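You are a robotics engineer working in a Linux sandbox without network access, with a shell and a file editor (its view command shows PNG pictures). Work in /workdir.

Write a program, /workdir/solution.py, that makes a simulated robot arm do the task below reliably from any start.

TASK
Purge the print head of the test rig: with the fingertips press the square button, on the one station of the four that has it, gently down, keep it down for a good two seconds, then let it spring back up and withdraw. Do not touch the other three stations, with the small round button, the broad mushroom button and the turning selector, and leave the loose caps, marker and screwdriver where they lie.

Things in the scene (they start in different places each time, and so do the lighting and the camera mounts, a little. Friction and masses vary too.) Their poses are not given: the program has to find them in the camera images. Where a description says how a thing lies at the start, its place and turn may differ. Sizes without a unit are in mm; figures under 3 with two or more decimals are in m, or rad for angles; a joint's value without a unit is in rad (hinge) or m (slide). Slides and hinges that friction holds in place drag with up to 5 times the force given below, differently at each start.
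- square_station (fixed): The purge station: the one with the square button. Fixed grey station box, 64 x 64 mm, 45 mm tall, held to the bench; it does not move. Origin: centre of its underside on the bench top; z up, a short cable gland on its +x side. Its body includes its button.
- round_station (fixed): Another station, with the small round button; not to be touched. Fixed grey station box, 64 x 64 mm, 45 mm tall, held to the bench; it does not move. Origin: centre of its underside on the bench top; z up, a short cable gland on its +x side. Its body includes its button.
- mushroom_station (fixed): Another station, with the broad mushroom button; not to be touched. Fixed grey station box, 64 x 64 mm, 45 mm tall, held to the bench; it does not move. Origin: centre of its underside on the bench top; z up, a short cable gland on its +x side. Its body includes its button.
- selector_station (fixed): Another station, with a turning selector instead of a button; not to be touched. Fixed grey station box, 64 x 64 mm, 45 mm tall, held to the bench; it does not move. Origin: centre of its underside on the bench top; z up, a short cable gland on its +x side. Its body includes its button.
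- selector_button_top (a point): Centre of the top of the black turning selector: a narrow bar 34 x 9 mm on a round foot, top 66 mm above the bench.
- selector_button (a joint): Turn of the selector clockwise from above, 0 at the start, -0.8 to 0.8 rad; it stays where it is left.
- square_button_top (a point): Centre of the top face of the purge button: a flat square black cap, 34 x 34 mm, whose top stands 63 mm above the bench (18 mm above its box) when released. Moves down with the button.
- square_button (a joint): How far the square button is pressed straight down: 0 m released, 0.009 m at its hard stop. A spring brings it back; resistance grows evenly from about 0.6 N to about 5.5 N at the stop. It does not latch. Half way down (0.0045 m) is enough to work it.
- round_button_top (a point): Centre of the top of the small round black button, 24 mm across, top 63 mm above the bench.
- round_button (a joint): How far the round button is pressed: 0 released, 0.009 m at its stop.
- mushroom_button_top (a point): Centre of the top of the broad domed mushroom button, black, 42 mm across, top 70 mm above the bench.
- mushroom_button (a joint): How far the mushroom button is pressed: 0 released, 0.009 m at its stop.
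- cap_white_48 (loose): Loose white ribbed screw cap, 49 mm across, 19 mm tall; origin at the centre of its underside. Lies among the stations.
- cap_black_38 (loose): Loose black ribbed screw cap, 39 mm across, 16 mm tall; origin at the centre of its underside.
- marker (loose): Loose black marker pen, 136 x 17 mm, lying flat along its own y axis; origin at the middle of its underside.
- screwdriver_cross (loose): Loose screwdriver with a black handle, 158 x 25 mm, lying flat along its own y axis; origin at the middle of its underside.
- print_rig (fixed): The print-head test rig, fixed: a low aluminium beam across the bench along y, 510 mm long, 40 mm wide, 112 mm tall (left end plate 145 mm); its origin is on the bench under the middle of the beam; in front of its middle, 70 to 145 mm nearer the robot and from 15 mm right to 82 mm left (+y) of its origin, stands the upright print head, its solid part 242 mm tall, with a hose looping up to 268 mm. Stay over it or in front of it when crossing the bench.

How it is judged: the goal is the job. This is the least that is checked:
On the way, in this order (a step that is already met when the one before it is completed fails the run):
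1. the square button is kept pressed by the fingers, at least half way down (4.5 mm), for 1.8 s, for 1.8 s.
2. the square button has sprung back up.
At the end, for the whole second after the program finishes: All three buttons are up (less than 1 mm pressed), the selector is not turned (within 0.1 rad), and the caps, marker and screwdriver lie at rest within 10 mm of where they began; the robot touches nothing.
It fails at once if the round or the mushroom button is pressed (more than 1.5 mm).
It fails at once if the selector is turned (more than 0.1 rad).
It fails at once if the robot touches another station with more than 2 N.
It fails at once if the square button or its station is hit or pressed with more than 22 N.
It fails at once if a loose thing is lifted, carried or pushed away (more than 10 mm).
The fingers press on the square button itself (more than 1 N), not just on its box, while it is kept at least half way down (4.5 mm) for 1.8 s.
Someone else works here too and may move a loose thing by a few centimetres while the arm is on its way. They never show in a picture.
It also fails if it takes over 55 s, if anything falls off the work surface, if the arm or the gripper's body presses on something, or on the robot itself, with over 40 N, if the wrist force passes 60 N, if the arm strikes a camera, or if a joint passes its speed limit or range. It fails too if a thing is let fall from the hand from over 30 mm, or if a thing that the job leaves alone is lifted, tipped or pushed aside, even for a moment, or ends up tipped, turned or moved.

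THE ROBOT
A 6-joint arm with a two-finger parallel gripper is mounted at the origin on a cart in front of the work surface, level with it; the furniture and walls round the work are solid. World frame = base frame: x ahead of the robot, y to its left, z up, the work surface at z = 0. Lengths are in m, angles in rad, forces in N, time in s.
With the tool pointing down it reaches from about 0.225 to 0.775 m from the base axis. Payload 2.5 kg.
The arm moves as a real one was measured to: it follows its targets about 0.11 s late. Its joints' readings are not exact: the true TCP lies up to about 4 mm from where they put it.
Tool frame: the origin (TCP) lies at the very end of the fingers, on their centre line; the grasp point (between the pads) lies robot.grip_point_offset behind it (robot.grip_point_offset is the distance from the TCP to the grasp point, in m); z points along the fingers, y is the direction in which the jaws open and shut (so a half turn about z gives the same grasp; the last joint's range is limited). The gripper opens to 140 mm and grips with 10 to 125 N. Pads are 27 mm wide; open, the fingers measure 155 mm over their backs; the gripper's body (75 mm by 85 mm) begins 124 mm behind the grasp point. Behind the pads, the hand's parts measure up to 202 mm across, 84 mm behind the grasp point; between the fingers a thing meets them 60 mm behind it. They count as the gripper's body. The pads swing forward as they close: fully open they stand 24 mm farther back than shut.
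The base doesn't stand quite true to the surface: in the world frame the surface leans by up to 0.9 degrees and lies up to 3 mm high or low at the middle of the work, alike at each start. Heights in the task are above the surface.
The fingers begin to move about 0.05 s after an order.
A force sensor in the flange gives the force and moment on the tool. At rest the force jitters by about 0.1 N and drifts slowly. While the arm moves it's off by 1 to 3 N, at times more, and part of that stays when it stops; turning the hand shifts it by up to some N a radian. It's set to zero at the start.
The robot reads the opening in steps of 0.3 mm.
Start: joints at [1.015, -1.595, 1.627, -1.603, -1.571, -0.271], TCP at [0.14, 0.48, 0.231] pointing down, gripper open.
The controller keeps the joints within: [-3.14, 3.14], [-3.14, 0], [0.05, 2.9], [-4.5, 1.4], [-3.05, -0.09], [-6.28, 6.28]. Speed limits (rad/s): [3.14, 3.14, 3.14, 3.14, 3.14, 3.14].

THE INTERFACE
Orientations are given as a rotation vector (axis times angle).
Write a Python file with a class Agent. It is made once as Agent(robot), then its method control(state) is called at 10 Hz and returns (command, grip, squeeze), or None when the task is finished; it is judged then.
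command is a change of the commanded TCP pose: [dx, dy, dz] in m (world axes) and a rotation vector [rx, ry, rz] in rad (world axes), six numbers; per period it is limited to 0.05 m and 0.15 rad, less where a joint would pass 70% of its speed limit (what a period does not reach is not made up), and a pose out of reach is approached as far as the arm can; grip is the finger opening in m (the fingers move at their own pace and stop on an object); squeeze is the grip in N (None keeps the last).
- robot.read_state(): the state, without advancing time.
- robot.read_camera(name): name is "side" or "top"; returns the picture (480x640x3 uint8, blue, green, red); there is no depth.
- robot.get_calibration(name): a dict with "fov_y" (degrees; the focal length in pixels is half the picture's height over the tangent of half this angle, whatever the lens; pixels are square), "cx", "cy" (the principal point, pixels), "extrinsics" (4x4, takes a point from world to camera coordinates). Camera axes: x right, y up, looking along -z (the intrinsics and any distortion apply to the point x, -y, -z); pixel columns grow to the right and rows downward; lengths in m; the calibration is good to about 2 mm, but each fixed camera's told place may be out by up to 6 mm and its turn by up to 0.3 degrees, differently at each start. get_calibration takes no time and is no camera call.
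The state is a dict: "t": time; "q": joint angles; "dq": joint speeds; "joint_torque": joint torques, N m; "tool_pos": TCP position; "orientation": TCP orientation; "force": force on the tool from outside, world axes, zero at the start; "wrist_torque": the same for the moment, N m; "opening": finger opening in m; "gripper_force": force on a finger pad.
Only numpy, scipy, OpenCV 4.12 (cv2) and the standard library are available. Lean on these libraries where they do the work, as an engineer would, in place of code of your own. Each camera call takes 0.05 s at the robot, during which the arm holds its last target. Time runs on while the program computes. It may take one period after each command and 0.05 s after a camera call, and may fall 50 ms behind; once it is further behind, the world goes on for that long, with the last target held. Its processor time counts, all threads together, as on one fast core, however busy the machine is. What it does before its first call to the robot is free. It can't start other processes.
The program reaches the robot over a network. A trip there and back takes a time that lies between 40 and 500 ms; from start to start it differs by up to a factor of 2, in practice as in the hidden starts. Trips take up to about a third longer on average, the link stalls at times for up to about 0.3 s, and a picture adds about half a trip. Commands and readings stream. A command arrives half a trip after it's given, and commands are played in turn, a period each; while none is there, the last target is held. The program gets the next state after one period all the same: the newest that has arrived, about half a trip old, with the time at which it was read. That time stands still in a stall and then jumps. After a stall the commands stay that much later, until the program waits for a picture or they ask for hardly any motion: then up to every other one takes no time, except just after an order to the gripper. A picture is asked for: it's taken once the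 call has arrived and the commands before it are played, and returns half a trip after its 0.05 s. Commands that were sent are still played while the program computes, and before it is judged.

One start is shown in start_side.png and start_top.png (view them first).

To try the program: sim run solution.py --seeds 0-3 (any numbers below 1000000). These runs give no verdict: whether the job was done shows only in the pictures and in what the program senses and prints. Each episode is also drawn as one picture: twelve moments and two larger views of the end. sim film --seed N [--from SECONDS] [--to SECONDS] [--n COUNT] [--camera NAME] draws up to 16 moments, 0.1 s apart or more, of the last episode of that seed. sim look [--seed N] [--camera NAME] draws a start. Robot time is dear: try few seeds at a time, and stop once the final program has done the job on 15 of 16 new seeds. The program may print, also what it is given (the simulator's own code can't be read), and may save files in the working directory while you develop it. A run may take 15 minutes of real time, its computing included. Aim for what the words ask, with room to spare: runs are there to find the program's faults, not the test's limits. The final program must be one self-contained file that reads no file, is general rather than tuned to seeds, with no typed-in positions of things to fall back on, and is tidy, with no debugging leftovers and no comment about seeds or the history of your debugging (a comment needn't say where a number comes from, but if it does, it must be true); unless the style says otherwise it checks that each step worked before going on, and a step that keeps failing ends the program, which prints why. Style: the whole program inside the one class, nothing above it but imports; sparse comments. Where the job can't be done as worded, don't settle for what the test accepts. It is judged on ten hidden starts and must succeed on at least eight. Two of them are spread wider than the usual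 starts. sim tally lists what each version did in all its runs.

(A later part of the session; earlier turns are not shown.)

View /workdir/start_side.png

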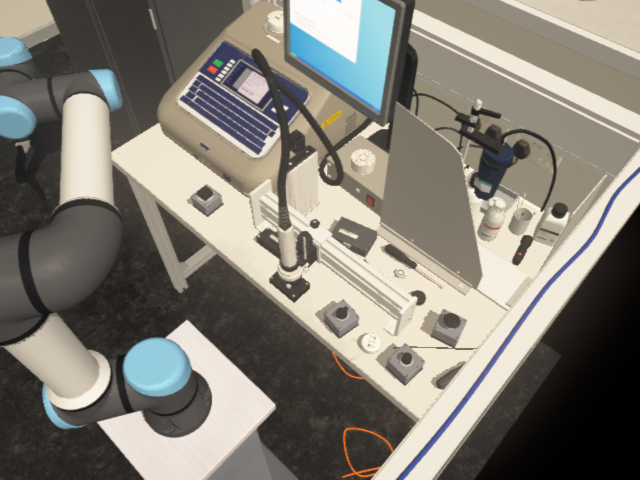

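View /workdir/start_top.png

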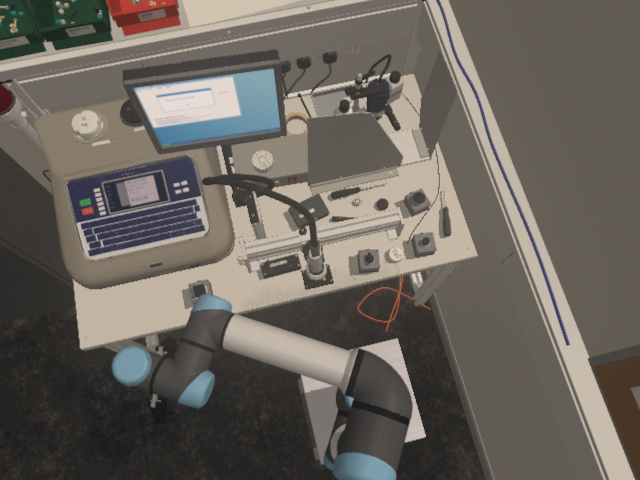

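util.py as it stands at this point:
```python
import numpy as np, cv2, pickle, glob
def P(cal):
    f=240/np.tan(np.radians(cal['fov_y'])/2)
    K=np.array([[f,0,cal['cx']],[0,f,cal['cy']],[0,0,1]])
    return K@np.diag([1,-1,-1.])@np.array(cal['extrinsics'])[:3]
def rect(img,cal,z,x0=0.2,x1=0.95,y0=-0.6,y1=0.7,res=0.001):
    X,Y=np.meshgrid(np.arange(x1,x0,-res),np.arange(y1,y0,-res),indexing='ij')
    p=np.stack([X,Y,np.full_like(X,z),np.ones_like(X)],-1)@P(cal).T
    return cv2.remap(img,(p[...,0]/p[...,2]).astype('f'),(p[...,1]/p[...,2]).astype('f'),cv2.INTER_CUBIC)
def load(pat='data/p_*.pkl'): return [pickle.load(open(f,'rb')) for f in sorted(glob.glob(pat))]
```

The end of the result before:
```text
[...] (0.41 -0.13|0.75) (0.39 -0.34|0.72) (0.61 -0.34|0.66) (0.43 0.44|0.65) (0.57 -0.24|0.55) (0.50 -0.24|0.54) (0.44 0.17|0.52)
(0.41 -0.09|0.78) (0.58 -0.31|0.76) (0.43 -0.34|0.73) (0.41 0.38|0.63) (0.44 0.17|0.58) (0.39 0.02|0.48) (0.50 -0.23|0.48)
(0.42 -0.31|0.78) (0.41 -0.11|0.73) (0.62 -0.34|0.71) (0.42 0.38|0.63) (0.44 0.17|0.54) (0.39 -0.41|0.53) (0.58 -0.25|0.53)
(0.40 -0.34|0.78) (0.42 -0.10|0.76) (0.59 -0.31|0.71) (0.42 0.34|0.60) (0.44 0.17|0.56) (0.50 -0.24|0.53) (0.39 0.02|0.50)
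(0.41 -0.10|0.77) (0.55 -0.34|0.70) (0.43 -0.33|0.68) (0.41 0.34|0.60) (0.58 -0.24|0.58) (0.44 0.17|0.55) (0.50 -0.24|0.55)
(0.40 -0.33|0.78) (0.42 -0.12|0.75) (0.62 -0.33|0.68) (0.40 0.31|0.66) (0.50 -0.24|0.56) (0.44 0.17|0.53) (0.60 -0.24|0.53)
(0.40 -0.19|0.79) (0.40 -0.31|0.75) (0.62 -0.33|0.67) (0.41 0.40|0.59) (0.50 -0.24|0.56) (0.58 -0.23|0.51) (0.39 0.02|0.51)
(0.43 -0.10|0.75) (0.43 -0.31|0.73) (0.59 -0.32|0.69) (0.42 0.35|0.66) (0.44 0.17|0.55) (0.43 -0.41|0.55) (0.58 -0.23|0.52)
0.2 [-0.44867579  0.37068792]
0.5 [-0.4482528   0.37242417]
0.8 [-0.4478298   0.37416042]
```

```bash
cd /workdir; python3 -c "
from util import *
D=load();d=D[0]
def rectY(img,cal,y):
    Z,X=np.meshgrid(np.arange(1.2,-.2,-.002),np.arange(-.3,1.3,.002),indexing='ij')
    p=np.stack([X,np.full_like(X,y),Z,np.ones_like(X)],-1)@P(cal).T
    return cv2.remap(img,(p[...,0]/p[...,2]).astype('f'),(p[...,1]/p[...,2]).astype('f'),cv2.INTER_CUBIC)
o=[]
for n in ('side','top'):
  r=rect(d[n][0],d[n+'_cal'],0.0,-.2,1.4,-1.3,-.2,.002)
  for y in np.arange(-1.2,-.2,0.1): cv2.putText(r,'%.1f'%y,(int((-.2-y)*500),770),0,0.4,(0,0,255)); cv2.line(r,(int((-.2-y)*500),780),(int((-.2-y)*500),800),(0,0,255))
  o.append(r[:800])
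cv2.imwrite('m.png',np.hstack(o))"
```

View /workdir/m.png

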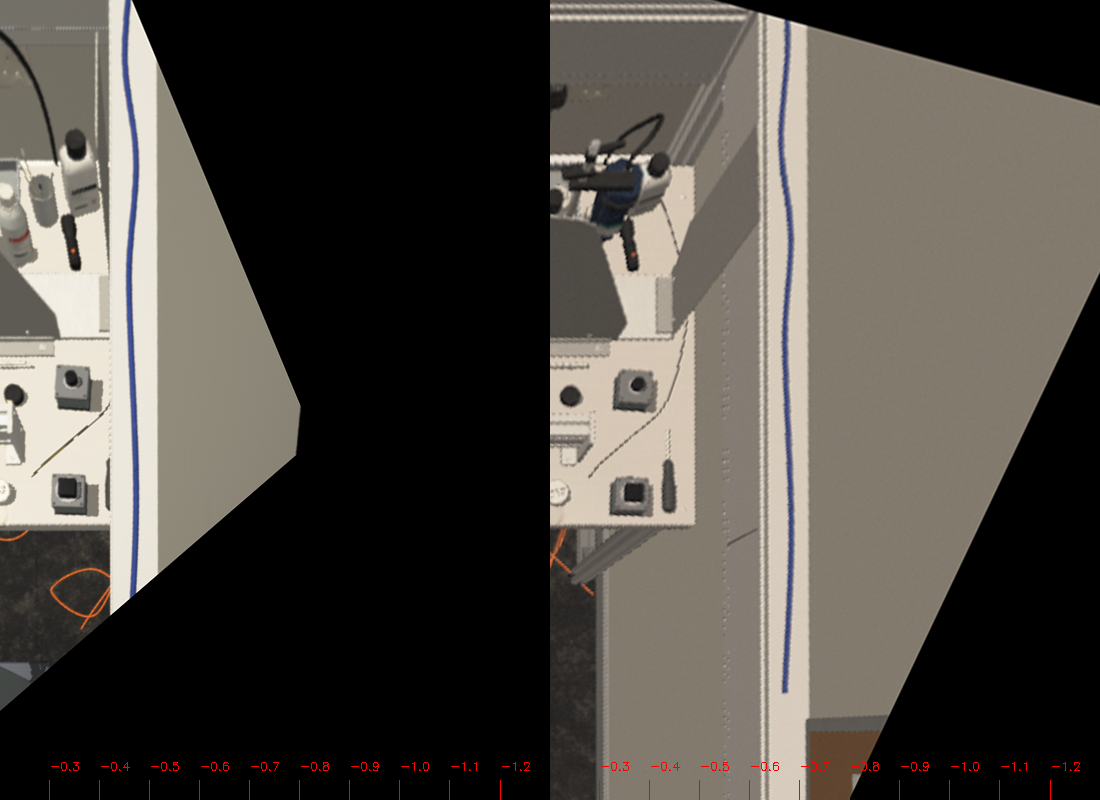

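```bash
cd /workdir; cat > solution.py <<'E'
import cv2
import numpy as np
from scipy import ndimage, optimize
from scipy.spatial.transform import Rotation, Slerp


class Agent:
    KINDS = ("square", "round", "mushroom", "selector")
    BOX_HALF, LID_Z, BUTTON_Z = 0.032, 0.045, 0.063

    def __init__(self, robot):
        self.robot = robot
        box = self.block(self.BOX_HALF, self.BOX_HALF, 0, self.LID_Z)
        collar = self.drum(0.015, 0.045, 0.049)
        self.walls = [box[[i, (i + 1) % 4, i + 4, (i + 1) % 4 + 4]] for i in range(4)]
        self.box, self.lid = box, box[4:]
        dome = np.vstack([self.drum(0.021, 0.057, 0.063), self.drum(0.013, 0.063, 0.068)])
        # Per kind: the bright collar, then the convex black parts.
        self.parts = {
            "square": [self.block(0.021, 0.021, 0.045, 0.049),
                       self.block(0.017, 0.017, 0.049, self.BUTTON_Z)],
            "round": [collar, self.drum(0.012, 0.049, 0.063)],
            "mushroom": [collar, dome],
            "selector": [collar, self.drum(0.013, 0.049, 0.055),
                         self.block(0.017, 0.0045, 0.055, 0.066)],
        }

    # ---- Vision ----

    @staticmethod
    def block(half_x, half_y, low, high):
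        corners = ((1, 1), (-1, 1), (-1, -1), (1, -1))
        return np.array([(a * half_x, b * half_y, z) for z in (low, high) for a, b in corners])

    @staticmethod
    def drum(radius, low, high):
        angles = np.linspace(0, 2 * np.pi, 16, endpoint=False)
        return np.array([(radius * np.cos(a), radius * np.sin(a), z)
                         for z in (low, high) for a in angles])

    def take_view(self, name):
        grey = cv2.cvtColor(self.robot.read_camera(name), cv2.COLOR_BGR2GRAY)
        cal = self.robot.get_calibration(name)
        f = grey.shape[0] / 2 / np.tan(np.radians(cal["fov_y"]) / 2)
        intrinsics = np.array([[f, 0, cal["cx"]], [0, f, cal["cy"]], [0, 0, 1]])
        camera = intrinsics @ np.diag([1, -1, -1]) @ np.asarray(cal["extrinsics"])[:3]
        return grey.astype(np.float32), camera

    @staticmethod
    def project(camera, points, pose):
        c, s = np.cos(pose[2]), np.sin(pose[2])
        place = np.array([[c, -s, 0, pose[0]], [s, c, 0, pose[1]], [0, 0, 1, 0], [0, 0, 0, 1]])
        m = camera @ place
        p = points @ m[:, :3].T + m[:, 3]
        return p[:, :2] / p[:, 2:]

    @staticmethod
    def distance_outside(corners, pixels):
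        hull = corners[cv2.convexHull(corners.astype(np.float32), returnPoints=False)[:, 0]]
        edges = np.roll(hull, -1, axis=0) - hull
        normals = edges[:, ::-1] * (1, -1) / (np.hypot(*edges.T)[:, None] + 1e-9)
        return (normals @ pixels.T - (normals * hull).sum(1)[:, None]).max(0)

    def find_candidates(self, views, count=9):
        """Spots that look like a black centre on a grey lid on the pale bench, from above."""
        cell, corner, size = 0.003, np.array([0.25, -0.60]), (200, 450)
        radius = np.hypot(*np.mgrid[-17:18, -17:18]) * cell
        template = np.interp(radius, [0.011, 0.019, 0.031, 0.047], [0.15, 0.5, 0.5, 1])
        plane = np.array([[cell, 0, corner[0]], [0, cell, corner[1]], [0, 0, self.LID_Z], [0, 0, 1]])
        score = 0
        for grey, camera in views:
            flat = cv2.warpPerspective(grey, camera @ plane, size,
                                       flags=cv2.INTER_LINEAR | cv2.WARP_INVERSE_MAP)
            score = score + cv2.matchTemplate(flat, template.astype(np.float32), cv2.TM_CCOEFF_NORMED)
        score = cv2.GaussianBlur(score, (0, 0), 1)
        peaks = np.argwhere(score == ndimage.maximum_filter(score, 15))
        peaks = peaks[np.argsort(-score[tuple(peaks.T)])[:count]]
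        return corner + (peaks[:, ::-1] + 17) * cell

    def compare(self, camera, pixels, values, kind, pose):
        """Draw a station, fit a grey level to each of its faces; return residuals and levels."""
        def cover(points):
            outside = self.distance_outside(self.project(camera, points, pose), pixels)
            return 0.5 - 0.5 * np.tanh(outside / 0.8)

        collar, *black = self.parts[kind]
        layers = [cover(self.box), cover(self.lid), cover(collar),
                  np.max([cover(part) for part in black], axis=0)]
        masks, free = [], np.ones(len(pixels))
        for layer in reversed(layers):
            masks.append(free * layer)
            free = free * (1 - layer)
        basis = np.array(masks + [free]).T
        levels = np.linalg.solve(basis.T @ basis + 1e-3 * np.eye(5), basis.T @ values)
        return basis @ levels - values, levels

    def patch(self, view, outlines, margin):
        grey, _ = view
        mask = np.zeros(grey.shape, np.uint8)
        cv2.fillConvexPoly(mask, cv2.convexHull(np.rint(outlines).astype(np.int32)), 1)
        if margin:
            mask = cv2.dilate(mask, np.ones((3, 3), np.uint8), iterations=margin)
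        pixels = cv2.findNonZero(mask)[:, 0]
        return pixels.astype(float), grey[pixels[:, 1], pixels[:, 0]].astype(float)

    def fit(self, camera, patch, kind, pose):
        result = optimize.least_squares(
            lambda p: self.compare(camera, *patch, kind, p)[0], pose,
            x_scale=(0.003, 0.003, 0.1), ftol=3e-3, max_nfev=10)
        residuals, levels = self.compare(camera, *patch, kind, result.x)
        return residuals.var() / patch[1].var(), result.x, levels
E
cat > t1.py <<'E'
from util import *
from solution import Agent
import time
class R:
    def __init__(s,d): s.d=d
    def read_camera(s,n): return s.d[n][0]
    def get_calibration(s,n): return s.d[n+'_cal']
if __name__=='__main__':
  acc={}
  for di,d in enumerate(load()+load('data/l_*')[4:]):
    a=Agent(R(d)); V=[a.take_view(n) for n in ('side','top')]; t=time.process_time(); line=''
    for c in a.find_candidates(V)[:4]:
        res=[]
        for v in V:
            pt=a.patch(v,a.project(v[1],a.drum(.047,0,.05),[*c,0]),1)
            y=min(np.arange(-.75,.8,.26),key=lambda y:a.compare(v[1],*pt,'selector',[*c,y])[0].var())
            p=a.fit(v[1],pt,'selector',[*c,y])[1]
            pt=a.patch(v,a.project(v[1],a.box,p),2)
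            res.append([a.fit(v[1],pt,k,p) for k in a.KINDS])
        cost=np.array([[r[0] for r in rr] for rr in res]); k=cost.sum(0).argmin()
        line+=' | %s %s %s'%(a.KINDS[k][:3],(cost[0]*1000).astype(int),(cost[1]*1000).astype(int))
        for j,v in enumerate(V):
            if cost[j,k]>.12 or (j==0 and c[1]>-.25): continue
            p=res[j][k][1]; g=np.arange(-.05,.05,.0004); X,Y=np.meshgrid(g,g)
            u=a.project(v[1],np.c_[X.ravel(),Y.ravel(),np.full(X.size,.047)],p).reshape(*X.shape,2).astype('f')
            if j==1 and c[1]>0: continue
            acc.setdefault((j,k),[]).append(cv2.remap(v[0],u,None,cv2.INTER_CUBIC))
    print(di,line,'%.1f'%(time.process_time()-t))
  cv2.imwrite('m.png',np.vstack([np.hstack([np.mean(acc[j,k],0) for k in range(4)]) for j in range(2)]))
E
OMP_NUM_THREADS=1 OPENBLAS_NUM_THREADS=1 python3 t1.py
```

View /workdir/m.png

```text
0  | squ [324 415 350 423] [153 228 193 227] | rou [587 539 564 564] [324 268 316 256] | mus [276 339 268 324] [422 459 403 450] | rou [660 633 651 651] [279 191 266 213] 0.8
1  | mus [184 241 152 231] [ 92 153  74 142] | sel [282 188 275 180] [154  83 141  71] | squ [144 208 199 214] [108 176 154 179] | rou [227 111 227 141] [172  91 168 122] 0.7
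2  | squ [ 68 172 123 169] [ 68 133 103 130] | sel [192 107 188  92] [168  87 174  76] | rou [200  96 202 123] [183 103 190 123] | mus [105 156  91 148] [276 364 227 342] 0.8
3  | squ [186 295 233 295] [144 203 188 210] | mus [139 218 117 210] [151 182 131 175] | sel [182 120 177  99] [318 234 326 223] | mus [380 401 395 402] [656 674 638 673] 0.9
4  | mus [ 80 127  60 120] [ 80 147  56 131] | squ [134 220 178 219] [ 62 129 114 125] | rou [130  53 133  74] [151  78 150  96] | sel [114  70 111  64] [242 162 251 151] 0.8
5  | mus [ 87 183  54 168] [112 181  88 169] | squ [ 85 179 146 180] [ 85 168 153 166] | rou [353 162 591 207] [326 328 330 331] | rou [218 118 224 154] [468 313 467 374] 0.8
6  | squ [103 222 151 214] [ 89 176 163 170] | sel [277 160 273 138] [236 160 230 148] | mus [132 187 112 180] [104 177  71 160] | rou [240 123 243 150] [394 405 389 407] 0.9
7  | mus [ 78 117  67 113] [ 78 117  62 110] | squ [ 76 145 110 143] [ 67 125 125 122] | sel [146  95 142  86] [186 126 184 118] | rou [152  88 154 118] [435 437 444 442] 0.9
8  | squ [ 86 192 129 190] [ 69 155 131 151] | squ [251 155 250 140] [398 517 402 530] | rou [246 122 242 153] [367 382 368 384] | mus [ 79 144  60 130] [290 405 235 379] 0.8
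9  | mus [245 315 212 304] [165 259 141 242] | squ [173 262 203 254] [373 369 382 387] | rou [339 238 353 263] [365 380 369 379] | sel [208 162 202 148] [412 298 443 276] 1.0
10  | squ [ 57 155  96 149] [137 203 165 201] | sel [147  81 140  66] [162 111 161 108] | mus [ 79 140  63 134] [153 208 129 200] | rou [142  66 140  96] [520 432 524 455] 0.7
11  | mus [302 318 283 315] [242 270 220 265] | sel [428 344 443 336] [296 242 280 225] | squ [315 354 345 349] [324 391 352 430] | rou [677 652 676 651] [345 275 344 286] 1.0
12  | mus [ 96 151  78 144] [ 97 149  70 136] | sel [186 110 172  94] [156  89 159  80] | rou [208 101 200 136] [316 219 312 241] | squ [ 84 129 113 127] [223 354 336 353] 0.7
13  | squ [ 88 188 141 188] [103 175 169 173] | mus [ 82 160  71 156] [ 84 122  68 115] | rou [247 105 244 152] [200 127 198 152] | sel [157  99 155  79] [167  94 167  82] 0.7
14  | squ [102 206 177 203] [128 193 161 194] | sel [180  89 167  75] [221 155 217 147] | mus [106 178  69 165] [185 236 165 229] | squ [559 558 560 559] [560 580 575 581] 0.9
15  | mus [131 208 111 207] [108 172  91 162] | sel [186 101 179  85] [224 145 229 133] | rou [223  75 212 103] [404 415 398 414] | squ [104 135 164 128] [ 92 190 165 186] 0.8
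16  | mus [ 98 180  78 169] [132 187  93 173] | squ [ 72 164 146 165] [370 371 402 403] | sel [227 125 240 110] [352 343 354 340] | squ [628 616 625 618] [550 566 568 573] 0.9
17  | mus [174 228 148 219] [145 186 125 177] | squ [133 238 188 228] [122 177 149 172] | sel [262 178 260 168] [180 139 183 131] | rou [198 125 197 153] [270 196 276 207] 0.7
18  | mus [114 182  80 172] [ 72 134  42 117] | squ [ 90 189 131 193] [104 175 154 173] | rou [272 129 270 167] [344 352 350 356] | sel [153  94 150  79] [263 171 262 165] 0.7
19  | mus [ 88 148  63 139] [ 94 137  71 126] | squ [ 81 174 132 171] [128 187 161 188] | mus [152  49 149  73] [437 454 318 460] | sel [134  83 130  60] [225 163 216 154] 0.6
20  | mus [286 295 164 257] [304 373 305 361] | squ [229 345 268 342] [406 432 401 435] | mus [599 621 592 622] [526 528 528 529] | rou [401 359 402 362] [549 543 539 559] 0.7
21  | squ [116 196 145 192] [187 240 206 237] | sel [294 212 306 200] [302 254 304 250] | rou [267 166 263 191] [331 274 340 289] | mus [100 139  82 128] [168 213 145 201] 0.9
22  | mus [128 167 109 162] [113 177  95 166] | sel [196 128 186 116] [178  93 182  84] | rou [220 119 217 150] [358 369 361 373] | squ [ 80 132 107 126] [398 461 401 488] 0.8
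23  | mus [212 246 180 238] [186 261 140 246] | squ [166 252 194 256] [143 216 178 219] | sel [329 217 339 207] [363 296 334 282] | rou [291 205 295 257] [513 499 504 503] 0.7
24  | mus [167 307 151 288] [158 255 127 235] | rou [411 429 407 407] [240 135 264 158] | squ [108 185 136 184] [177 284 255 272] | mus [419 436 416 439] [456 452 453 459] 1.0
25  | squ [334 381 336 379] [185 236 209 230] | rou [399 273 411 313] [286 211 285 233] | mus [178 190 156 187] [168 197 158 193] | sel [358 291 357 278] [347 286 349 272] 0.8
26  | sel [222 131 216 115] [340 346 350 353] | mus [132 201 103 196] [105 156  85 148] | rou [191  83 185 118] [145  59 138  81] | squ [118 176 146 193] [207 282 255 278] 0.7
27  | sel [259 156 245 130] [284 207 294 201] | mus [300 364 278 352] [186 252 147 236] | rou [203  86 206 112] [467 467 464 473] | squ [ 78 160 111 157] [246 329 292 330] 0.9
28  | squ [191 288 243 285] [178 266 256 259] | sel [286 196 287 176] [307 218 305 200] | mus [173 243 156 237] [164 204 142 196] | rou [160  81 154  99] [622 609 627 611] 0.8
29  | mus [ 75 131  61 127] [ 87 138  65 130] | rou [184  79 176 111] [189  67 180  99] | sel [178  95 165  80] [323 325 329 332] | squ [ 67 114 100 106] [ 72 154 145 154] 0.8
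30  | mus [277 352 238 342] [436 459 417 451] | sel [628 595 612 563] [530 513 527 525] | rou [413 268 404 305] [453 389 469 419] | squ [110 201 151 189] [337 411 367 410] 1.1
31  | squ [132 220 171 213] [340 388 373 400] | mus [204 254 183 247] [290 348 278 341] | mus [499 494 481 498] [351 358 358 350] | rou [236 167 239 190] [426 344 435 361] 0.9
32  | squ [ 79 166 118 165] [ 71 151 128 149] | sel [174  89 169  74] [162  86 163  80] | rou [163  55 166  82] [282 296 281 291] | mus [ 82 129  68 116] [125 200  91 182] 0.6
33  | squ [ 93 173 119 170] [114 178 151 177] | mus [174 210 148 203] [171 211 153 204] | rou [223 154 233 144] [415 394 410 409] | rou [149  80 154 101] [474 330 480 384] 0.7
34  | mus [113 176  95 167] [149 185 130 178] | sel [175 119 170 106] [206 151 212 141] | squ [145 213 187 218] [ 99 150 123 150] | rou [130  70 133  90] [351 262 357 285] 0.7
35  | mus [203 278 156 265] [ 67 111  44 102] | squ [165 258 193 259] [ 47 102  82 100] | sel [249 153 242 146] [115  72 120  66] | rou [279 193 284 229] [557 563 566 566] 0.9
36  | mus [117 181  98 173] [107 160  80 148] | squ [161 248 196 243] [140 209 169 203] | rou [241 123 246 152] [360 364 357 361] | sel [189 121 185 104] [439 340 444 321] 0.8
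37  | mus [142 197 115 188] [ 79 133  53 121] | sel [199 140 195 133] [131  67 136  60] | rou [231 150 229 175] [142  65 141  83] | squ [ 90 149 105 147] [172 252 231 249] 0.8
38  | mus [175 235 151 225] [ 70 112  51 102] | squ [140 244 214 240] [ 84 135 121 133] | squ [514 516 519 519] [299 313 302 315] | sel [153 113 156  96] [475 400 467 405] 0.8
39  | sel [134  81 123  75] [174  85 167  72] | squ [104 199 164 197] [ 96 177 161 176] | rou [175  81 169 103] [340 354 346 357] | mus [ 83 117  65 108] [166 242 122 226] 0.6
[ WARN:0@39.279] global loadsave.cpp:1063 imwrite_ Unsupported depth image for selected encoder is fallbacked to CV_8U.
```

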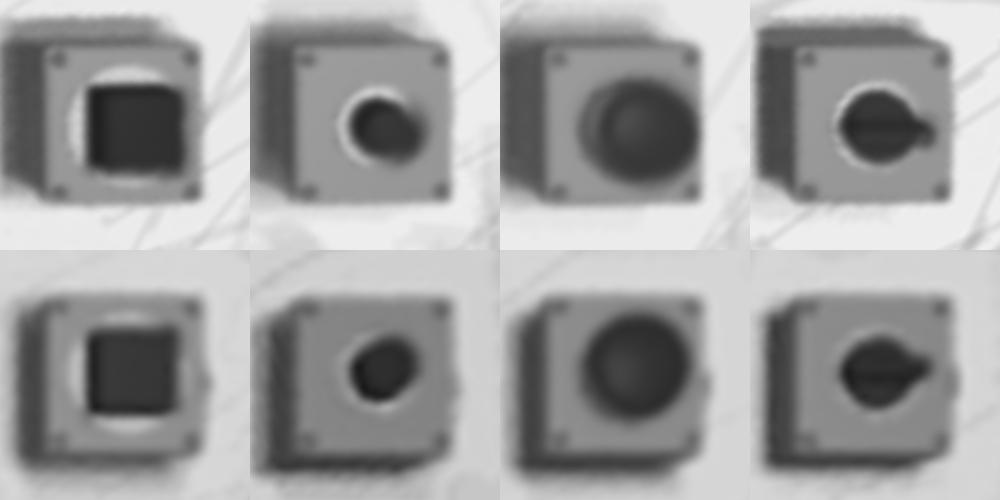

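```bash
cd /workdir; python3 - <<'E'
s=open('solution.py').read()
s=s.replace("self.block(0.021, 0.021, 0.045, 0.049)","self.drum(0.024, 0.045, 0.048)").replace("self.drum(0.015, 0.045, 0.049)","self.drum(0.016, 0.045, 0.048)")
s=s.replace("0.049,","0.048,").replace("self.drum(0.013, 0.048, 0.055)","self.drum(0.014, 0.048, 0.053)").replace("0.0045, 0.055","0.0045, 0.053")
s=s.replace("        self.walls = [box[[i, (i + 1) % 4, i + 4, (i + 1) % 4 + 4]] for i in range(4)]\n","")
s=s.replace("grey[pixels[:, 1], pixels[:, 0]].astype(float)","np.log(grey[pixels[:, 1], pixels[:, 0]] + 10.0)")
s=s.replace("1e-3 * np.eye(5)","1e-6 * np.eye(5)")
s+='''
    def examine(self, view, spot):
        """Fit every kind of station at a spot; return (misfit, pose, levels) for each."""
        camera = view[1]
        around = self.patch(view, self.project(camera, self.drum(0.042, 0.02, 0.06), [*spot, 0]), 1)
        shifts = (-0.007, 0, 0.007)
        starts = [(spot[0] + dx, spot[1] + dy, yaw) for dx in shifts for dy in shifts
                  for yaw in np.radians([-30, 0, 30])]
        fits = []
        for kind in ("selector", "square"):
            start = min(starts, key=lambda p: self.compare(camera, *around, kind, p)[0].var())
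            fits.append(self.fit(camera, around, kind, start))
        pose = min(fits, key=lambda fit: fit[0])[1]
        top = np.vstack([self.lid, self.drum(0.023, 0.06, 0.065)])
        lid = self.patch(view, self.project(camera, top, pose), 0)
        return [self.fit(camera, lid, kind, pose) for kind in self.KINDS]
'''
open('solution.py','w').write(s)
E
cat > t2.py <<'E'
from t1 import *
out=[]
for di,d in enumerate(load()+load('data/l_*')[4:]):
    a=Agent(R(d)); V=[a.take_view(n) for n in ('side','top')]; t=time.process_time(); rows=[]
    for c in a.find_candidates(V):
        res=[a.examine(v,c) for v in V]
        cost=np.array([[r[0] for r in rr] for rr in res]); k=cost.sum(0).argmin()
        rows.append((cost[0].min(),c,cost,k,res))
    rows.sort(key=lambda r:r[0]); print(di,'%.1f'%(time.process_time()-t))
    for _,c,cost,k,res in rows[:5]:
        print('   ',c.round(2),a.KINDS[k][:3],(cost[0]*1000).astype(int),(cost[1]*1000).astype(int),((res[0][k][1]-res[1][k][1])*[1e3,1e3,57]).astype(int),np.exp(res[0][k][2][[0,2]]).astype(int),np.exp(res[1][k][2][[0,2]]).astype(int))
E
OMP_NUM_THREADS=1 OPENBLAS_NUM_THREADS=1 python3 t2.py 2>&1
```

```text
0 3.0
    [0.3  0.22] sel [121 113 118 110] [580 585 582 583] [-9  6 40] [53 58] [51 53]
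    [ 0.6  -0.35] rou [599 139 577 298] [607 114 575 235] [  0   8 -10] [ 46 152] [ 42 131]
    [ 0.41 -0.11] sel [534 149 542 146] [529 161 488 114] [ 0  7 -1] [ 43 168] [ 44 135]
    [ 0.39 -0.35] squ [151 307 215 311] [ 89 264 209 268] [1 7 0] [ 50 155] [ 44 134]
    [ 0.59 -0.24] mus [210 185 202 179] [130 124  54  83] [ -7 -17  29] [ 71 237] [ 59 215]
1 3.1
    [ 0.42 -0.12] sel [564 126 539  99] [506 138 473  78] [-8  4  0] [ 46 160] [ 45 131]
    [ 0.45 -0.34] mus [167 375 105 351] [116 267  56 226] [-7  4 -1] [ 53 155] [ 48 129]
    [ 0.62 -0.34] rou [618 121 614 281] [587  90 564 249] [-9  5  1] [ 49 158] [ 45 127]
    [0.4  0.29] squ [131 209 271 218] [ 87 258 248 259] [-9  2  1] [ 49 153] [ 52 132]
    [0.53 0.7 ] mus [277 365 291 371] [674 630 614 631] [ 25 -14 -25] [160 145] [106 137]
2 2.6
    [ 0.59 -0.25] rou [228  77 138  96] [166  73  95  58] [ -7 -16 -66] [ 61 228] [ 60 200]
    [ 0.4  -0.34] squ [ 89 304 224 301] [130 275 250 265] [1 4 0] [ 58 173] [ 57 151]
    [ 0.41 -0.14] sel [526 134 504  93] [486 140 491 101] [1 3 0] [ 50 173] [ 55 158]
    [ 0.58 -0.37] rou [616 105 606 258] [567 107 586 237] [ 1  3 -1] [ 53 169] [ 54 148]
    [0.4  0.38] mus [204 279 123 327] [266 394 183 349] [2 0 3] [ 59 160] [ 61 157]
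3 3.7
    [ 0.41 -0.34] squ [ 82 272 182 280] [102 243 273 245] [  6 -13   0] [ 47 160] [ 48 139]
    [ 0.41 -0.1 ] rou [638  88 617 277] [592 118 597 260] [  6 -13   1] [ 47 160] [ 50 138]
    [0.42 0.4 ] sel [541 149 472  94] [470 128 476  96] [  6 -14   2] [ 44 160] [ 45 137]
    [ 0.57 -0.37] mus [158 265 120 361] [154 248 106 241] [  5 -13   0] [ 51 151] [ 49 134]
    [0.3  0.62] squ [346 594 452 603] [470 616 497 573] [ -9  -1 -17] [ 49 113] [ 79 124]
4 3.0
    [0.3  0.23] squ [71 72 73 72] [482 483 483 483] [-10  -1  18] [67 68] [52 53]
    [ 0.41 -0.11] mus [152 407  77 369] [120 263  62 199] [0 7 0] [ 79 157] [ 57 164]
    [0.42 0.43] sel [429 116 373  93] [466 135 483  88] [-3  9  0] [ 72 156] [ 51 163]
    [ 0.6  -0.32] rou [550 104 554 257] [573 119 567 234] [1 7 0] [ 78 159] [ 52 155]
    [ 0.43 -0.34] squ [107 340 251 343] [113 266 273 264] [1 6 0] [ 82 162] [ 54 158]
5 3.0
    [ 0.42 -0.35] mus [161 382  75 333] [147 324 103 262] [0 9 0] [ 52 167] [ 59 170]
    [ 0.62 -0.31] sel [547 124 525  87] [736 723 752 734] [16 -7 -3] [ 43 163] [120  75]
    [ 0.41 -0.09] squ [ 97 261 224 273] [103 271 277 272] [0 8 0] [ 49 166] [ 62 174]
    [0.41 0.33] rou [583 119 580 331] [620 118 615 270] [0 7 0] [ 45 163] [ 63 170]
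    [0.3  0.21] sel [216 197 212 191] [636 640 639 640] [-5  1 15] [46 51] [51 53]
6 2.6
    [ 0.42 -0.31] sel [549 139 542  82] [481 170 466 109] [0 7 2] [ 48 173] [ 77 156]
    [ 0.4  -0.19] squ [ 91 307 207 297] [ 69 277 281 270] [0 8 0] [ 51 172] [ 79 158]
    [ 0.58 -0.36] rou [630 110 631 254] [688 724 689 733] [17 -4 -1] [ 48 169] [129 101]
    [0.41 0.29] mus [238 245 157 276] [131 343  69 277] [-1 10  0] [ 55 159] [ 74 158]
    [ 0.58 -0.23] sel [350 277 332 287] [119 119  58 102] [ -5 -13  79] [ 67 226] [ 88 202]
7 3.2
    [ 0.42 -0.1 ] squ [ 90 310 202 311] [126 302 336 296] [1 7 1] [ 68 152] [ 54 136]
    [ 0.6  -0.33] mus [157 382  97 350] [150 339  90 298] [1 6 0] [ 90 151] [ 51 129]
    [ 0.43 -0.31] sel [499 172 477 110] [506 156 496 115] [3 7 0] [ 83 159] [ 46 135]
    [0.43 0.35] rou [565 134 524 328] [543 115 543 220] [-1  7  0] [ 46 150] [ 57 138]
    [0.3 0.7] squ [356 465 453 550] [427 441 427 440] [ 17 -39  18] [ 45 112] [45 42]
8 2.9
    [ 0.41 -0.12] squ [ 62 315 186 316] [ 97 225 227 221] [0 7 0] [ 85 180] [ 60 179]
    [0.3  0.22] rou [94 88 98 88] [443 422 426 423] [-11  12  18] [68 69] [50 54]
    [ 0.56 -0.34] rou [632  92 623 248] [590  98 589 235] [0 8 0] [ 87 178] [ 54 174]
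    [ 0.44 -0.34] sel [540 167 532  98] [513 123 496  88] [0 8 1] [ 85 182] [ 49 177]
    [0.4  0.33] mus [177 336 115 308] [185 370 107 298] [0 9 0] [ 86 169] [ 58 182]
9 3.2
    [ 0.42 -0.11] squ [ 77 308 185 304] [114 283 243 260] [0 9 0] [ 78 176] [ 63 186]
    [ 0.55 -0.34] rou [462  83 501 177] [711 725 719 710] [20 -1  2] [ 82 182] [138  84]
    [0.42 0.32] sel [455 144 410  94] [497 175 546 125] [0 6 1] [ 71 163] [ 59 191]
    [0.3  0.21] rou [107 103 110 104] [561 559 562 561] [-5  0 17] [64 66] [51 53]
    [ 0.42 -0.3 ] mus [160 438 138 395] [124 308 100 256] [ 0 10  1] [ 82 174] [ 56 174]
10 3.0
    [ 0.4  -0.33] squ [ 46 328 181 319] [ 80 274 180 264] [2 6 0] [ 86 164] [ 61 151]
    [ 0.4  -0.12] sel [512 138 479  56] [429 132 410  94] [0 7 0] [ 97 167] [ 69 153]
    [0.41 0.41] rou [489  63 444 252] [624 159 631 277] [-3  8  5] [ 85 162] [ 75 144]
    [ 0.6  -0.32] mus [141 385  81 382] [163 357  84 323] [1 7 0] [ 91 163] [ 57 144]
    [0.74 0.05] mus [500 432 569 491] [564 587 440 603] [-13   7  24] [113 140] [134 113]
11 3.8
    [0.3  0.21] squ [54 56 57 56] [558 559 562 560] [-7  3 12] [82 83] [49 51]
    [0.43 0.32] squ [207 294 297 278] [155 256 289 264] [-2  7 -1] [ 94 155] [ 46 114]
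    [ 0.41 -0.3 ] sel [611 265 645 208] [587 193 519 121] [3 7 0] [ 90 156] [ 40 116]
    [ 0.42 -0.13] rou [660 264 695 415] [625 153 613 263] [ 1  8 -4] [ 97 162] [ 42 114]
    [ 0.62 -0.33] mus [406 468 318 481] [263 280 185 289] [ 4  8 -2] [ 84 136] [ 46 106]
12 3.4
    [ 0.4  -0.33] sel [574 170 546 109] [507 143 505 103] [0 8 1] [ 43 148] [ 51 155]
    [ 0.41 -0.09] mus [186 302 114 325] [159 300  83 221] [0 8 2] [ 48 142] [ 55 160]
    [ 0.57 -0.3 ] rou [673 127 630 321] [579 116 583 254] [0 8 2] [ 44 144] [ 56 146]
    [0.42 0.38] squ [132 218 143 219] [109 333 329 339] [ 0  8 -1] [ 39 141] [ 60 150]
    [0.3  0.21] sel [218 200 212 194] [619 623 622 623] [-6 -2 17] [47 52] [53 54]
13 3.1
    [ 0.6  -0.24] rou [176  82 139 117] [130 108  55  90] [ -7 -11  31] [ 61 220] [ 81 199]
    [ 0.42 -0.19] squ [ 95 290 220 302] [103 322 308 317] [0 8 0] [ 52 156] [ 77 147]
    [0.43 0.33] sel [509 152 436 102] [466 154 456 101] [-1  8  0] [ 43 152] [ 73 149]
    [ 0.62 -0.34] mus [169 324 106 404] [133 345  91 306] [0 7 0] [ 54 147] [ 75 139]
    [ 0.4 -0.3] rou [691 115 663 312] [579 146 560 264] [0 8 0] [ 55 158] [ 75 145]
14 3.2
    [ 0.43 -0.32] squ [ 63 257 228 268] [100 270 223 260] [0 7 0] [ 48 149] [ 50 142]
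    [0.4  0.33] rou [576  66 526 243] [612  92 616 214] [-1  9 -1] [ 46 151] [ 52 140]
    [ 0.42 -0.09] sel [549 101 508  66] [447 124 415  88] [0 7 0] [ 45 152] [ 47 143]
    [ 0.6  -0.34] mus [171 270  78 242] [207 294 147 289] [0 5 0] [ 52 151] [ 56 135]
    [ 0.58 -0.22] rou [487 227 453 267] [134  95  71  69] [ -1 -10 -28] [ 66 227] [ 64 197]
15 3.4
    [ 0.42 -0.1 ] sel [560 135 533  93] [412 139 417  91] [ 0 10  0] [ 48 168] [ 91 192]
    [ 0.39 -0.33] rou [685 109 659 256] [494 119 504 242] [-1 12  0] [ 58 171] [ 94 189]
    [0.44 0.35] squ [141 171 230 153] [ 82 286 277 281] [0 7 0] [ 49 156] [ 95 182]
    [ 0.61 -0.34] mus [243 356 142 448] [127 381 114 348] [-1  9  1] [ 57 161] [ 90 175]
    [0.3  0.21] sel [170 158 172 149] [554 555 555 555] [-6  0 20] [46 51] [83 85]
16 3.6
    [ 0.42 -0.14] mus [120 335  81 327] [140 287  73 219] [0 9 0] [ 51 159] [ 57 173]
    [ 0.43 -0.36] sel [536 131 568  87] [506 187 501 128] [ 0 10 -2] [ 45 166] [ 49 172]
    [ 0.58 -0.31] squ [103 251 285 281] [129 255 259 248] [0 9 0] [ 47 163] [ 57 171]
    [0.41 0.42] rou [590 111 540 277] [648 176 639 276] [ 0  7 12] [ 43 163] [ 66 169]
    [0.3  0.22] sel [237 217 238 206] [718 720 719 720] [-4  5 31] [47 52] [52 53]
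17 3.6
    [0.43 0.34] rou [566  94 524 291] [498 115 511 185] [0 8 0] [ 41 146] [ 73 139]
    [ 0.41 -0.34] squ [ 97 319 251 302] [ 78 279 221 266] [0 8 1] [ 52 157] [ 69 133]
    [ 0.58 -0.36] sel [557 147 536 101] [448 137 466  90] [0 7 0] [ 43 154] [ 68 132]
    [ 0.41 -0.09] mus [176 284 121 294] [109 314  70 255] [0 8 1] [ 50 149] [ 70 136]
    [ 0.58 -0.23] mus [356 285 330 345] [140 115  60  85] [ -7 -18  23] [ 86 244] [ 78 206]
18 2.8
    [ 0.58 -0.36] squ [ 83 246 164 282] [ 95 211 209 220] [0 7 0] [ 48 169] [ 44 138]
    [ 0.42 -0.07] mus [170 266  94 278] [141 256  66 189] [ 0  8 -1] [ 53 167] [ 48 143]
    [ 0.45 -0.34] rou [675  98 664 253] [597 100 589 242] [0 8 0] [ 49 168] [ 44 138]
    [0.43 0.44] sel [495 153 418 100] [504 124 489  90] [-2  9  3] [ 41 167] [ 42 141]
    [ 0.58 -0.23] rou [346 263 308 318] [167  69  89  56] [ -5 -12  20] [ 69 227] [ 60 190]
19 3.1
    [ 0.41 -0.16] mus [155 372  74 332] [155 326  81 259] [0 8 0] [ 48 140] [ 56 138]
    [ 0.42 -0.31] squ [ 75 290 217 297] [113 272 242 275] [1 7 1] [ 46 141] [ 50 133]
    [ 0.59 -0.31] rou [597  84 600 248] [582 110 554 269] [ 1  7 -1] [ 44 138] [ 46 130]
    [0.4  0.31] sel [485 161 428  87] [481 149 441  97] [-2  9  0] [ 40 141] [ 71 139]
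    [ 0.58 -0.22] rou [406 312 374 372] [153  89  82  71] [ -4 -12  -2] [ 69 221] [ 63 199]
20 3.3
    [ 0.41 -0.11] squ [ 81 302 182 325] [240 374 332 389] [0 7 1] [ 49 140] [ 48 102]
    [0.44 0.35] mus [284 228  98 167] [178 296 122 253] [ 0 10 15] [ 55 148] [ 42 101]
    [0.3  0.21] sel [112 104 114 101] [669 670 669 670] [-5  0 22] [57 62] [48 48]
    [ 0.6  -0.34] sel [460 179 463 144] [484 307 463 272] [-1  7  6] [ 42 143] [ 53 107]
    [ 0.41 -0.34] rou [533 172 528 300] [828 841 832 837] [  2 -14  49] [ 49 138] [100  99]
21 3.6
    [ 0.44 -0.33] sel [499 142 525  94] [447 139 452 109] [0 7 1] [ 45 158] [ 56 156]
    [ 0.43 -0.08] rou [604 110 582 253] [530 208 560 282] [0 6 2] [ 49 161] [ 76 153]
    [ 0.6  -0.32] squ [111 289 203 301] [ 89 253 187 242] [0 6 1] [ 47 156] [ 66 153]
    [0.42 0.32] mus [220 255 122 227] [155 335 102 274] [-2  8  6] [ 54 153] [ 85 152]
    [0.3  0.22] sel [154 149 151 146] [650 650 648 651] [-8 -5 18] [50 55] [77 77]
22 3.2
    [ 0.42 -0.3 ] rou [670  88 590 228] [604 108 584 249] [1 7 0] [ 87 161] [ 58 157]
    [ 0.4 -0.2] sel [535 190 485  88] [480 125 486  92] [0 7 0] [ 85 161] [ 51 160]
    [ 0.56 -0.33] mus [154 438  96 402] [134 314  80 276] [0 7 1] [ 87 152] [ 56 154]
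    [0.4 0.4] squ [105 292 210 264] [446 439 468 475] [-4  7  0] [ 83 150] [ 84 164]
    [0.3 0.7] squ [368 392 432 405] [599 607 596 606] [ 12 -33 -64] [ 75 124] [49 47]
23 3.3
    [0.3  0.22] sel [117 114 114 112] [551 551 551 551] [-8  0 15] [53 57] [43 44]
    [ 0.58 -0.32] squ [123 264 170 301] [ 99 203 155 225] [2 5 1] [ 45 151] [ 37 108]
    [ 0.43 -0.32] sel [516 146 522 123] [460 192 416 146] [1 4 3] [ 40 148] [ 37 108]
    [ 0.41 -0.11] mus [252 228 164 329] [170 251  80 208] [1 7 0] [ 51 145] [ 39 106]
    [0.43 0.33] rou [639 178 623 397] [676 175 677 325] [-2  7  0] [ 49 148] [ 39 104]
24 3.5
    [ 0.42 -0.32] mus [129 359  85 326] [136 294  82 234] [-1  8 -1] [ 51 182] [ 55 177]
    [0.42 0.36] squ [120 212 146 244] [115 268 267 253] [ 0  8 -1] [ 43 184] [ 63 183]
    [ 0.4  -0.12] rou [635 121 630 333] [499 118 540 205] [0 8 1] [ 50 188] [ 96 184]
    [0.3  0.22] sel [220 206 224 193] [607 610 606 609] [-7  0 15] [46 51] [52 53]
    [0.31 0.7 ] rou [668 482 518 740] [219 221 216 222] [ 15 -32 -27] [41 73] [48 45]
25 3.1
    [ 0.42 -0.13] sel [484 171 491 116] [462 155 478 109] [0 7 0] [ 69 155] [ 72 144]
    [0.3  0.21] rou [127 123 128 123] [509 510 512 511] [-11   3  20] [65 68] [75 77]
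    [0.43 0.41] mus [297 325 189 313] [191 341 156 316] [-1  9  6] [ 78 134] [ 78 134]
    [ 0.4  -0.35] rou [647 222 688 351] [574 184 570 291] [1 8 1] [ 73 154] [ 74 142]
    [ 0.61 -0.34] squ [234 355 285 368] [132 274 239 279] [0 7 0] [ 86 159] [ 76 139]
26 3.2
    [ 0.45 -0.33] sel [546 132 524  77] [391 135 380  88] [0 9 0] [ 45 160] [ 68 148]
    [ 0.43 -0.1 ] rou [640  88 607 251] [577  94 545 211] [0 9 0] [ 50 160] [ 72 147]
    [ 0.58 -0.35] mus [210 320 105 364] [152 308  82 278] [0 9 1] [ 56 157] [ 73 147]
    [0.42 0.36] squ [109 217 125 292] [ 99 295 254 305] [-1  8 -1] [ 47 159] [ 67 143]
    [ 0.57 -0.26] rou [269 124 190 153] [175  91 100  97] [-7 -9 30] [ 61 212] [ 78 203]
27 3.2
    [ 0.44 -0.31] sel [571 134 537  66] [480 120 486  98] [0 9 0] [ 44 171] [ 43 154]
    [ 0.58 -0.3 ] rou [626  90 620 235] [832 813 832 828] [16 -3 -2] [ 45 171] [106  85]
    [0.41 0.38] squ [ 98 231 121 248] [142 220 222 244] [-1  7  1] [ 45 174] [ 53 149]
    [ 0.42 -0.06] mus [223 284 142 253] [135 303  67 248] [ 0  8 -7] [ 51 166] [ 48 152]
    [0.3  0.21] sel [229 212 223 208] [582 584 584 584] [-5 -2 17] [52 57] [50 50]
28 3.5
    [ 0.4  -0.34] sel [560 160 555  91] [514 176 503 118] [3 7 0] [ 48 161] [ 52 167]
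    [0.44 0.37] rou [576  93 525 236] [618 149 635 265] [-1  8  2] [ 42 151] [ 60 157]
    [ 0.41 -0.1 ] squ [100 278 215 282] [112 286 293 280] [1 7 0] [ 47 153] [ 64 170]
    [0.3  0.22] rou [129 131 127 129] [470 459 466 462] [-10  14  26] [48 52] [50 52]
    [ 0.62 -0.34] mus [203 366 156 444] [155 330 116 299] [ 2  7 -1] [ 53 144] [ 57 156]
29 3.4
    [ 0.41 -0.1 ] rou [621  75 598 260] [642  88 609 224] [0 8 0] [ 82 161] [ 47 139]
    [ 0.41 -0.36] sel [561 150 521  75] [519 132 506  93] [0 8 1] [ 81 163] [ 41 139]
    [ 0.59 -0.31] mus [160 373  79 356] [150 245  80 229] [0 8 1] [ 87 160] [ 48 139]
    [0.43 0.33] squ [ 81 228 149 211] [ 74 215 226 231] [-1  8 -1] [ 80 158] [ 50 138]
    [ 0.58 -0.22] sel [459 405 440 374] [155  89  84  62] [  -4  -12 -134] [112 229] [ 63 203]
30 3.5
    [0.43 0.37] squ [ 88 220 110 198] [134 289 212 295] [-1  8  0] [ 47 164] [ 65 130]
    [ 0.6  -0.32] sel [511 128 504  88] [468 156 489 132] [ 2  8 -3] [ 41 158] [ 41 140]
    [ 0.39 -0.15] rou [659 116 620 268] [539 168 557 288] [ 1  9 -3] [ 46 159] [ 57 138]
    [0.3 0.2] squ [146 151 149 151] [599 599 600 600] [-7  6 31] [55 59] [65 65]
    [ 0.49 -0.3 ] mus [209 268 146 243] [340 362 324 375] [ 2  8 -7] [ 50 148] [ 53 123]
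31 3.7
    [0.3  0.21] squ [110 116 112 116] [643 643 644 642] [-12   9  31] [48 51] [53 54]
    [ 0.41 -0.36] sel [501 192 532 114] [757 731 768 700] [19 -7  2] [ 52 161] [165  82]
    [ 0.41 -0.15] squ [125 336 269 329] [241 332 292 320] [1 9 1] [ 49 151] [ 79 185]
    [0.4 0.3] rou [542 126 515 305] [473 182 481 239] [ 0  8 -1] [ 42 142] [ 76 175]
    [ 0.58 -0.29] mus [239 516 200 478] [160 406 136 370] [1 7 2] [ 55 137] [ 63 169]
32 3.4
    [ 0.41 -0.13] squ [ 59 282 176 295] [ 91 242 234 242] [0 7 0] [ 74 167] [ 50 155]
    [ 0.39 -0.34] sel [527 135 509  69] [479 139 476 103] [0 8 0] [ 72 169] [ 42 155]
    [0.43 0.44] mus [171 246  81 237] [132 283  56 219] [0 7 3] [ 71 162] [ 49 157]
    [ 0.61 -0.34] rou [541  83 551 245] [578 115 579 267] [ 0  8 -1] [ 75 167] [ 47 152]
    [ 0.57 -0.24] rou [288 200 303 258] [228 115 157 128] [ -8 -14  31] [ 85 223] [ 65 204]
33 3.2
    [ 0.41 -0.09] squ [ 74 338 184 342] [103 238 207 243] [ 0  8 -1] [ 85 163] [ 50 145]
    [0.3  0.22] sel [87 80 90 81] [640 640 640 639] [-4 -7 22] [72 74] [50 50]
    [0.41 0.38] rou [433  84 413 253] [627 124 630 275] [0 7 2] [ 83 155] [ 53 146]
    [ 0.43 -0.34] sel [443 145 457  93] [466 126 469 108] [0 9 0] [ 83 162] [ 42 146]
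    [ 0.58 -0.31] mus [204 416 127 374] [181 277 117 306] [0 9 0] [ 78 150] [ 52 131]
34 4.3
    [0.42 0.38] rou [444  83 422 229] [609 157 613 265] [ 0  9 -1] [ 78 155] [ 87 160]
    [ 0.42 -0.31] mus [130 414  86 366] [114 345 100 303] [-1  8 -1] [ 88 159] [ 87 156]
    [ 0.58 -0.25] mus [190 146  91 146] [126 130  59 104] [ -9 -15 -17] [ 98 245] [ 94 232]
    [ 0.42 -0.11] sel [461 159 448  91] [417 138 424  91] [-1  8  0] [ 80 163] [ 83 164]
    [ 0.62 -0.34] squ [100 322 234 337] [ 82 277 204 281] [-1  8 -1] [ 84 156] [ 83 153]
35 3.8
    [ 0.59 -0.31] sel [528 111 492  81] [350 110 364  75] [1 8 0] [ 40 163] [ 77 145]
    [ 0.42 -0.1 ] squ [ 90 263 157 277] [ 56 248 210 246] [1 7 1] [ 45 166] [ 79 145]
    [ 0.4  -0.34] mus [177 352  93 323] [132 289  51 241] [2 7 0] [ 49 164] [ 77 146]
    [0.42 0.35] rou [537 108 504 272] [598 200 616 286] [-1  9 -2] [ 43 164] [ 80 149]
    [0.3  0.22] sel [172 159 171 156] [540 543 543 543] [-7 -2 21] [53 58] [79 79]
36 4.1
    [ 0.55 -0.34] squ [ 70 314 189 315] [ 72 247 196 242] [0 8 0] [ 77 166] [ 74 160]
    [ 0.41 -0.1 ] mus [131 381  92 354] [110 293  61 230] [0 8 0] [ 74 161] [ 73 161]
    [0.41 0.34] sel [529 142 465  99] [501 168 520 113] [ 0  7 -1] [ 42 162] [ 68 161]
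    [ 0.43 -0.33] rou [625  99 635 230] [559  91 569 263] [ 1 10  0] [ 77 167] [ 74 158]
    [ 0.58 -0.24] mus [177 155 144 203] [120 105  62  89] [ -8 -16  27] [ 90 236] [ 85 233]
37 3.9
    [0.3  0.21] sel [72 70 76 71] [597 598 598 598] [-7 -4 13] [66 68] [48 48]
    [0.4  0.31] squ [ 82 303 131 325] [ 74 259 248 264] [-1  8  0] [ 75 159] [ 53 145]
    [ 0.62 -0.33] rou [538  91 519 247] [554 116 552 222] [ 0  6 -1] [ 81 161] [ 45 137]
    [ 0.42 -0.12] sel [462 154 445 100] [456 111 451  77] [ 1  7 -2] [ 80 166] [ 44 140]
    [ 0.4  -0.33] mus [174 424 101 380] [136 248  64 192] [1 6 1] [ 85 161] [ 48 139]
38 3.3
    [ 0.4  -0.31] squ [ 92 278 270 288] [ 67 273 245 266] [2 8 1] [ 44 154] [ 69 138]
    [0.3  0.21] squ [101 106 102 106] [697 744 711 749] [-7 -4 17] [48 52] [67 67]
    [0.42 0.41] sel [445 167 411 106] [581 291 534 282] [-3  9  0] [ 35 155] [ 67 145]
    [ 0.4  -0.19] mus [163 312 115 319] [142 295  65 241] [ 2  9 -1] [ 49 147] [ 69 139]
    [ 0.62 -0.33] rou [621 124 603 291] [761 742 754 675] [18 -7 -5] [ 41 150] [129  91]
39 3.1
    [ 0.43 -0.31] squ [ 76 335 273 335] [109 261 286 258] [1 9 1] [ 89 164] [ 56 155]
    [ 0.43 -0.1 ] sel [474 144 420  89] [502 120 477  73] [0 8 0] [ 87 163] [ 52 159]
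    [ 0.59 -0.32] rou [575 118 553 280] [605 118 585 248] [ 0 10  0] [ 86 161] [ 53 154]
    [0.42 0.35] mus [258 382 169 320] [168 342  88 276] [-1 11  1] [ 93 154] [ 57 161]
    [ 0.58 -0.23] sel [528 463 513 434] [165  85 117  73] [ -5 -14  95] [118 224] [ 74 225]
```

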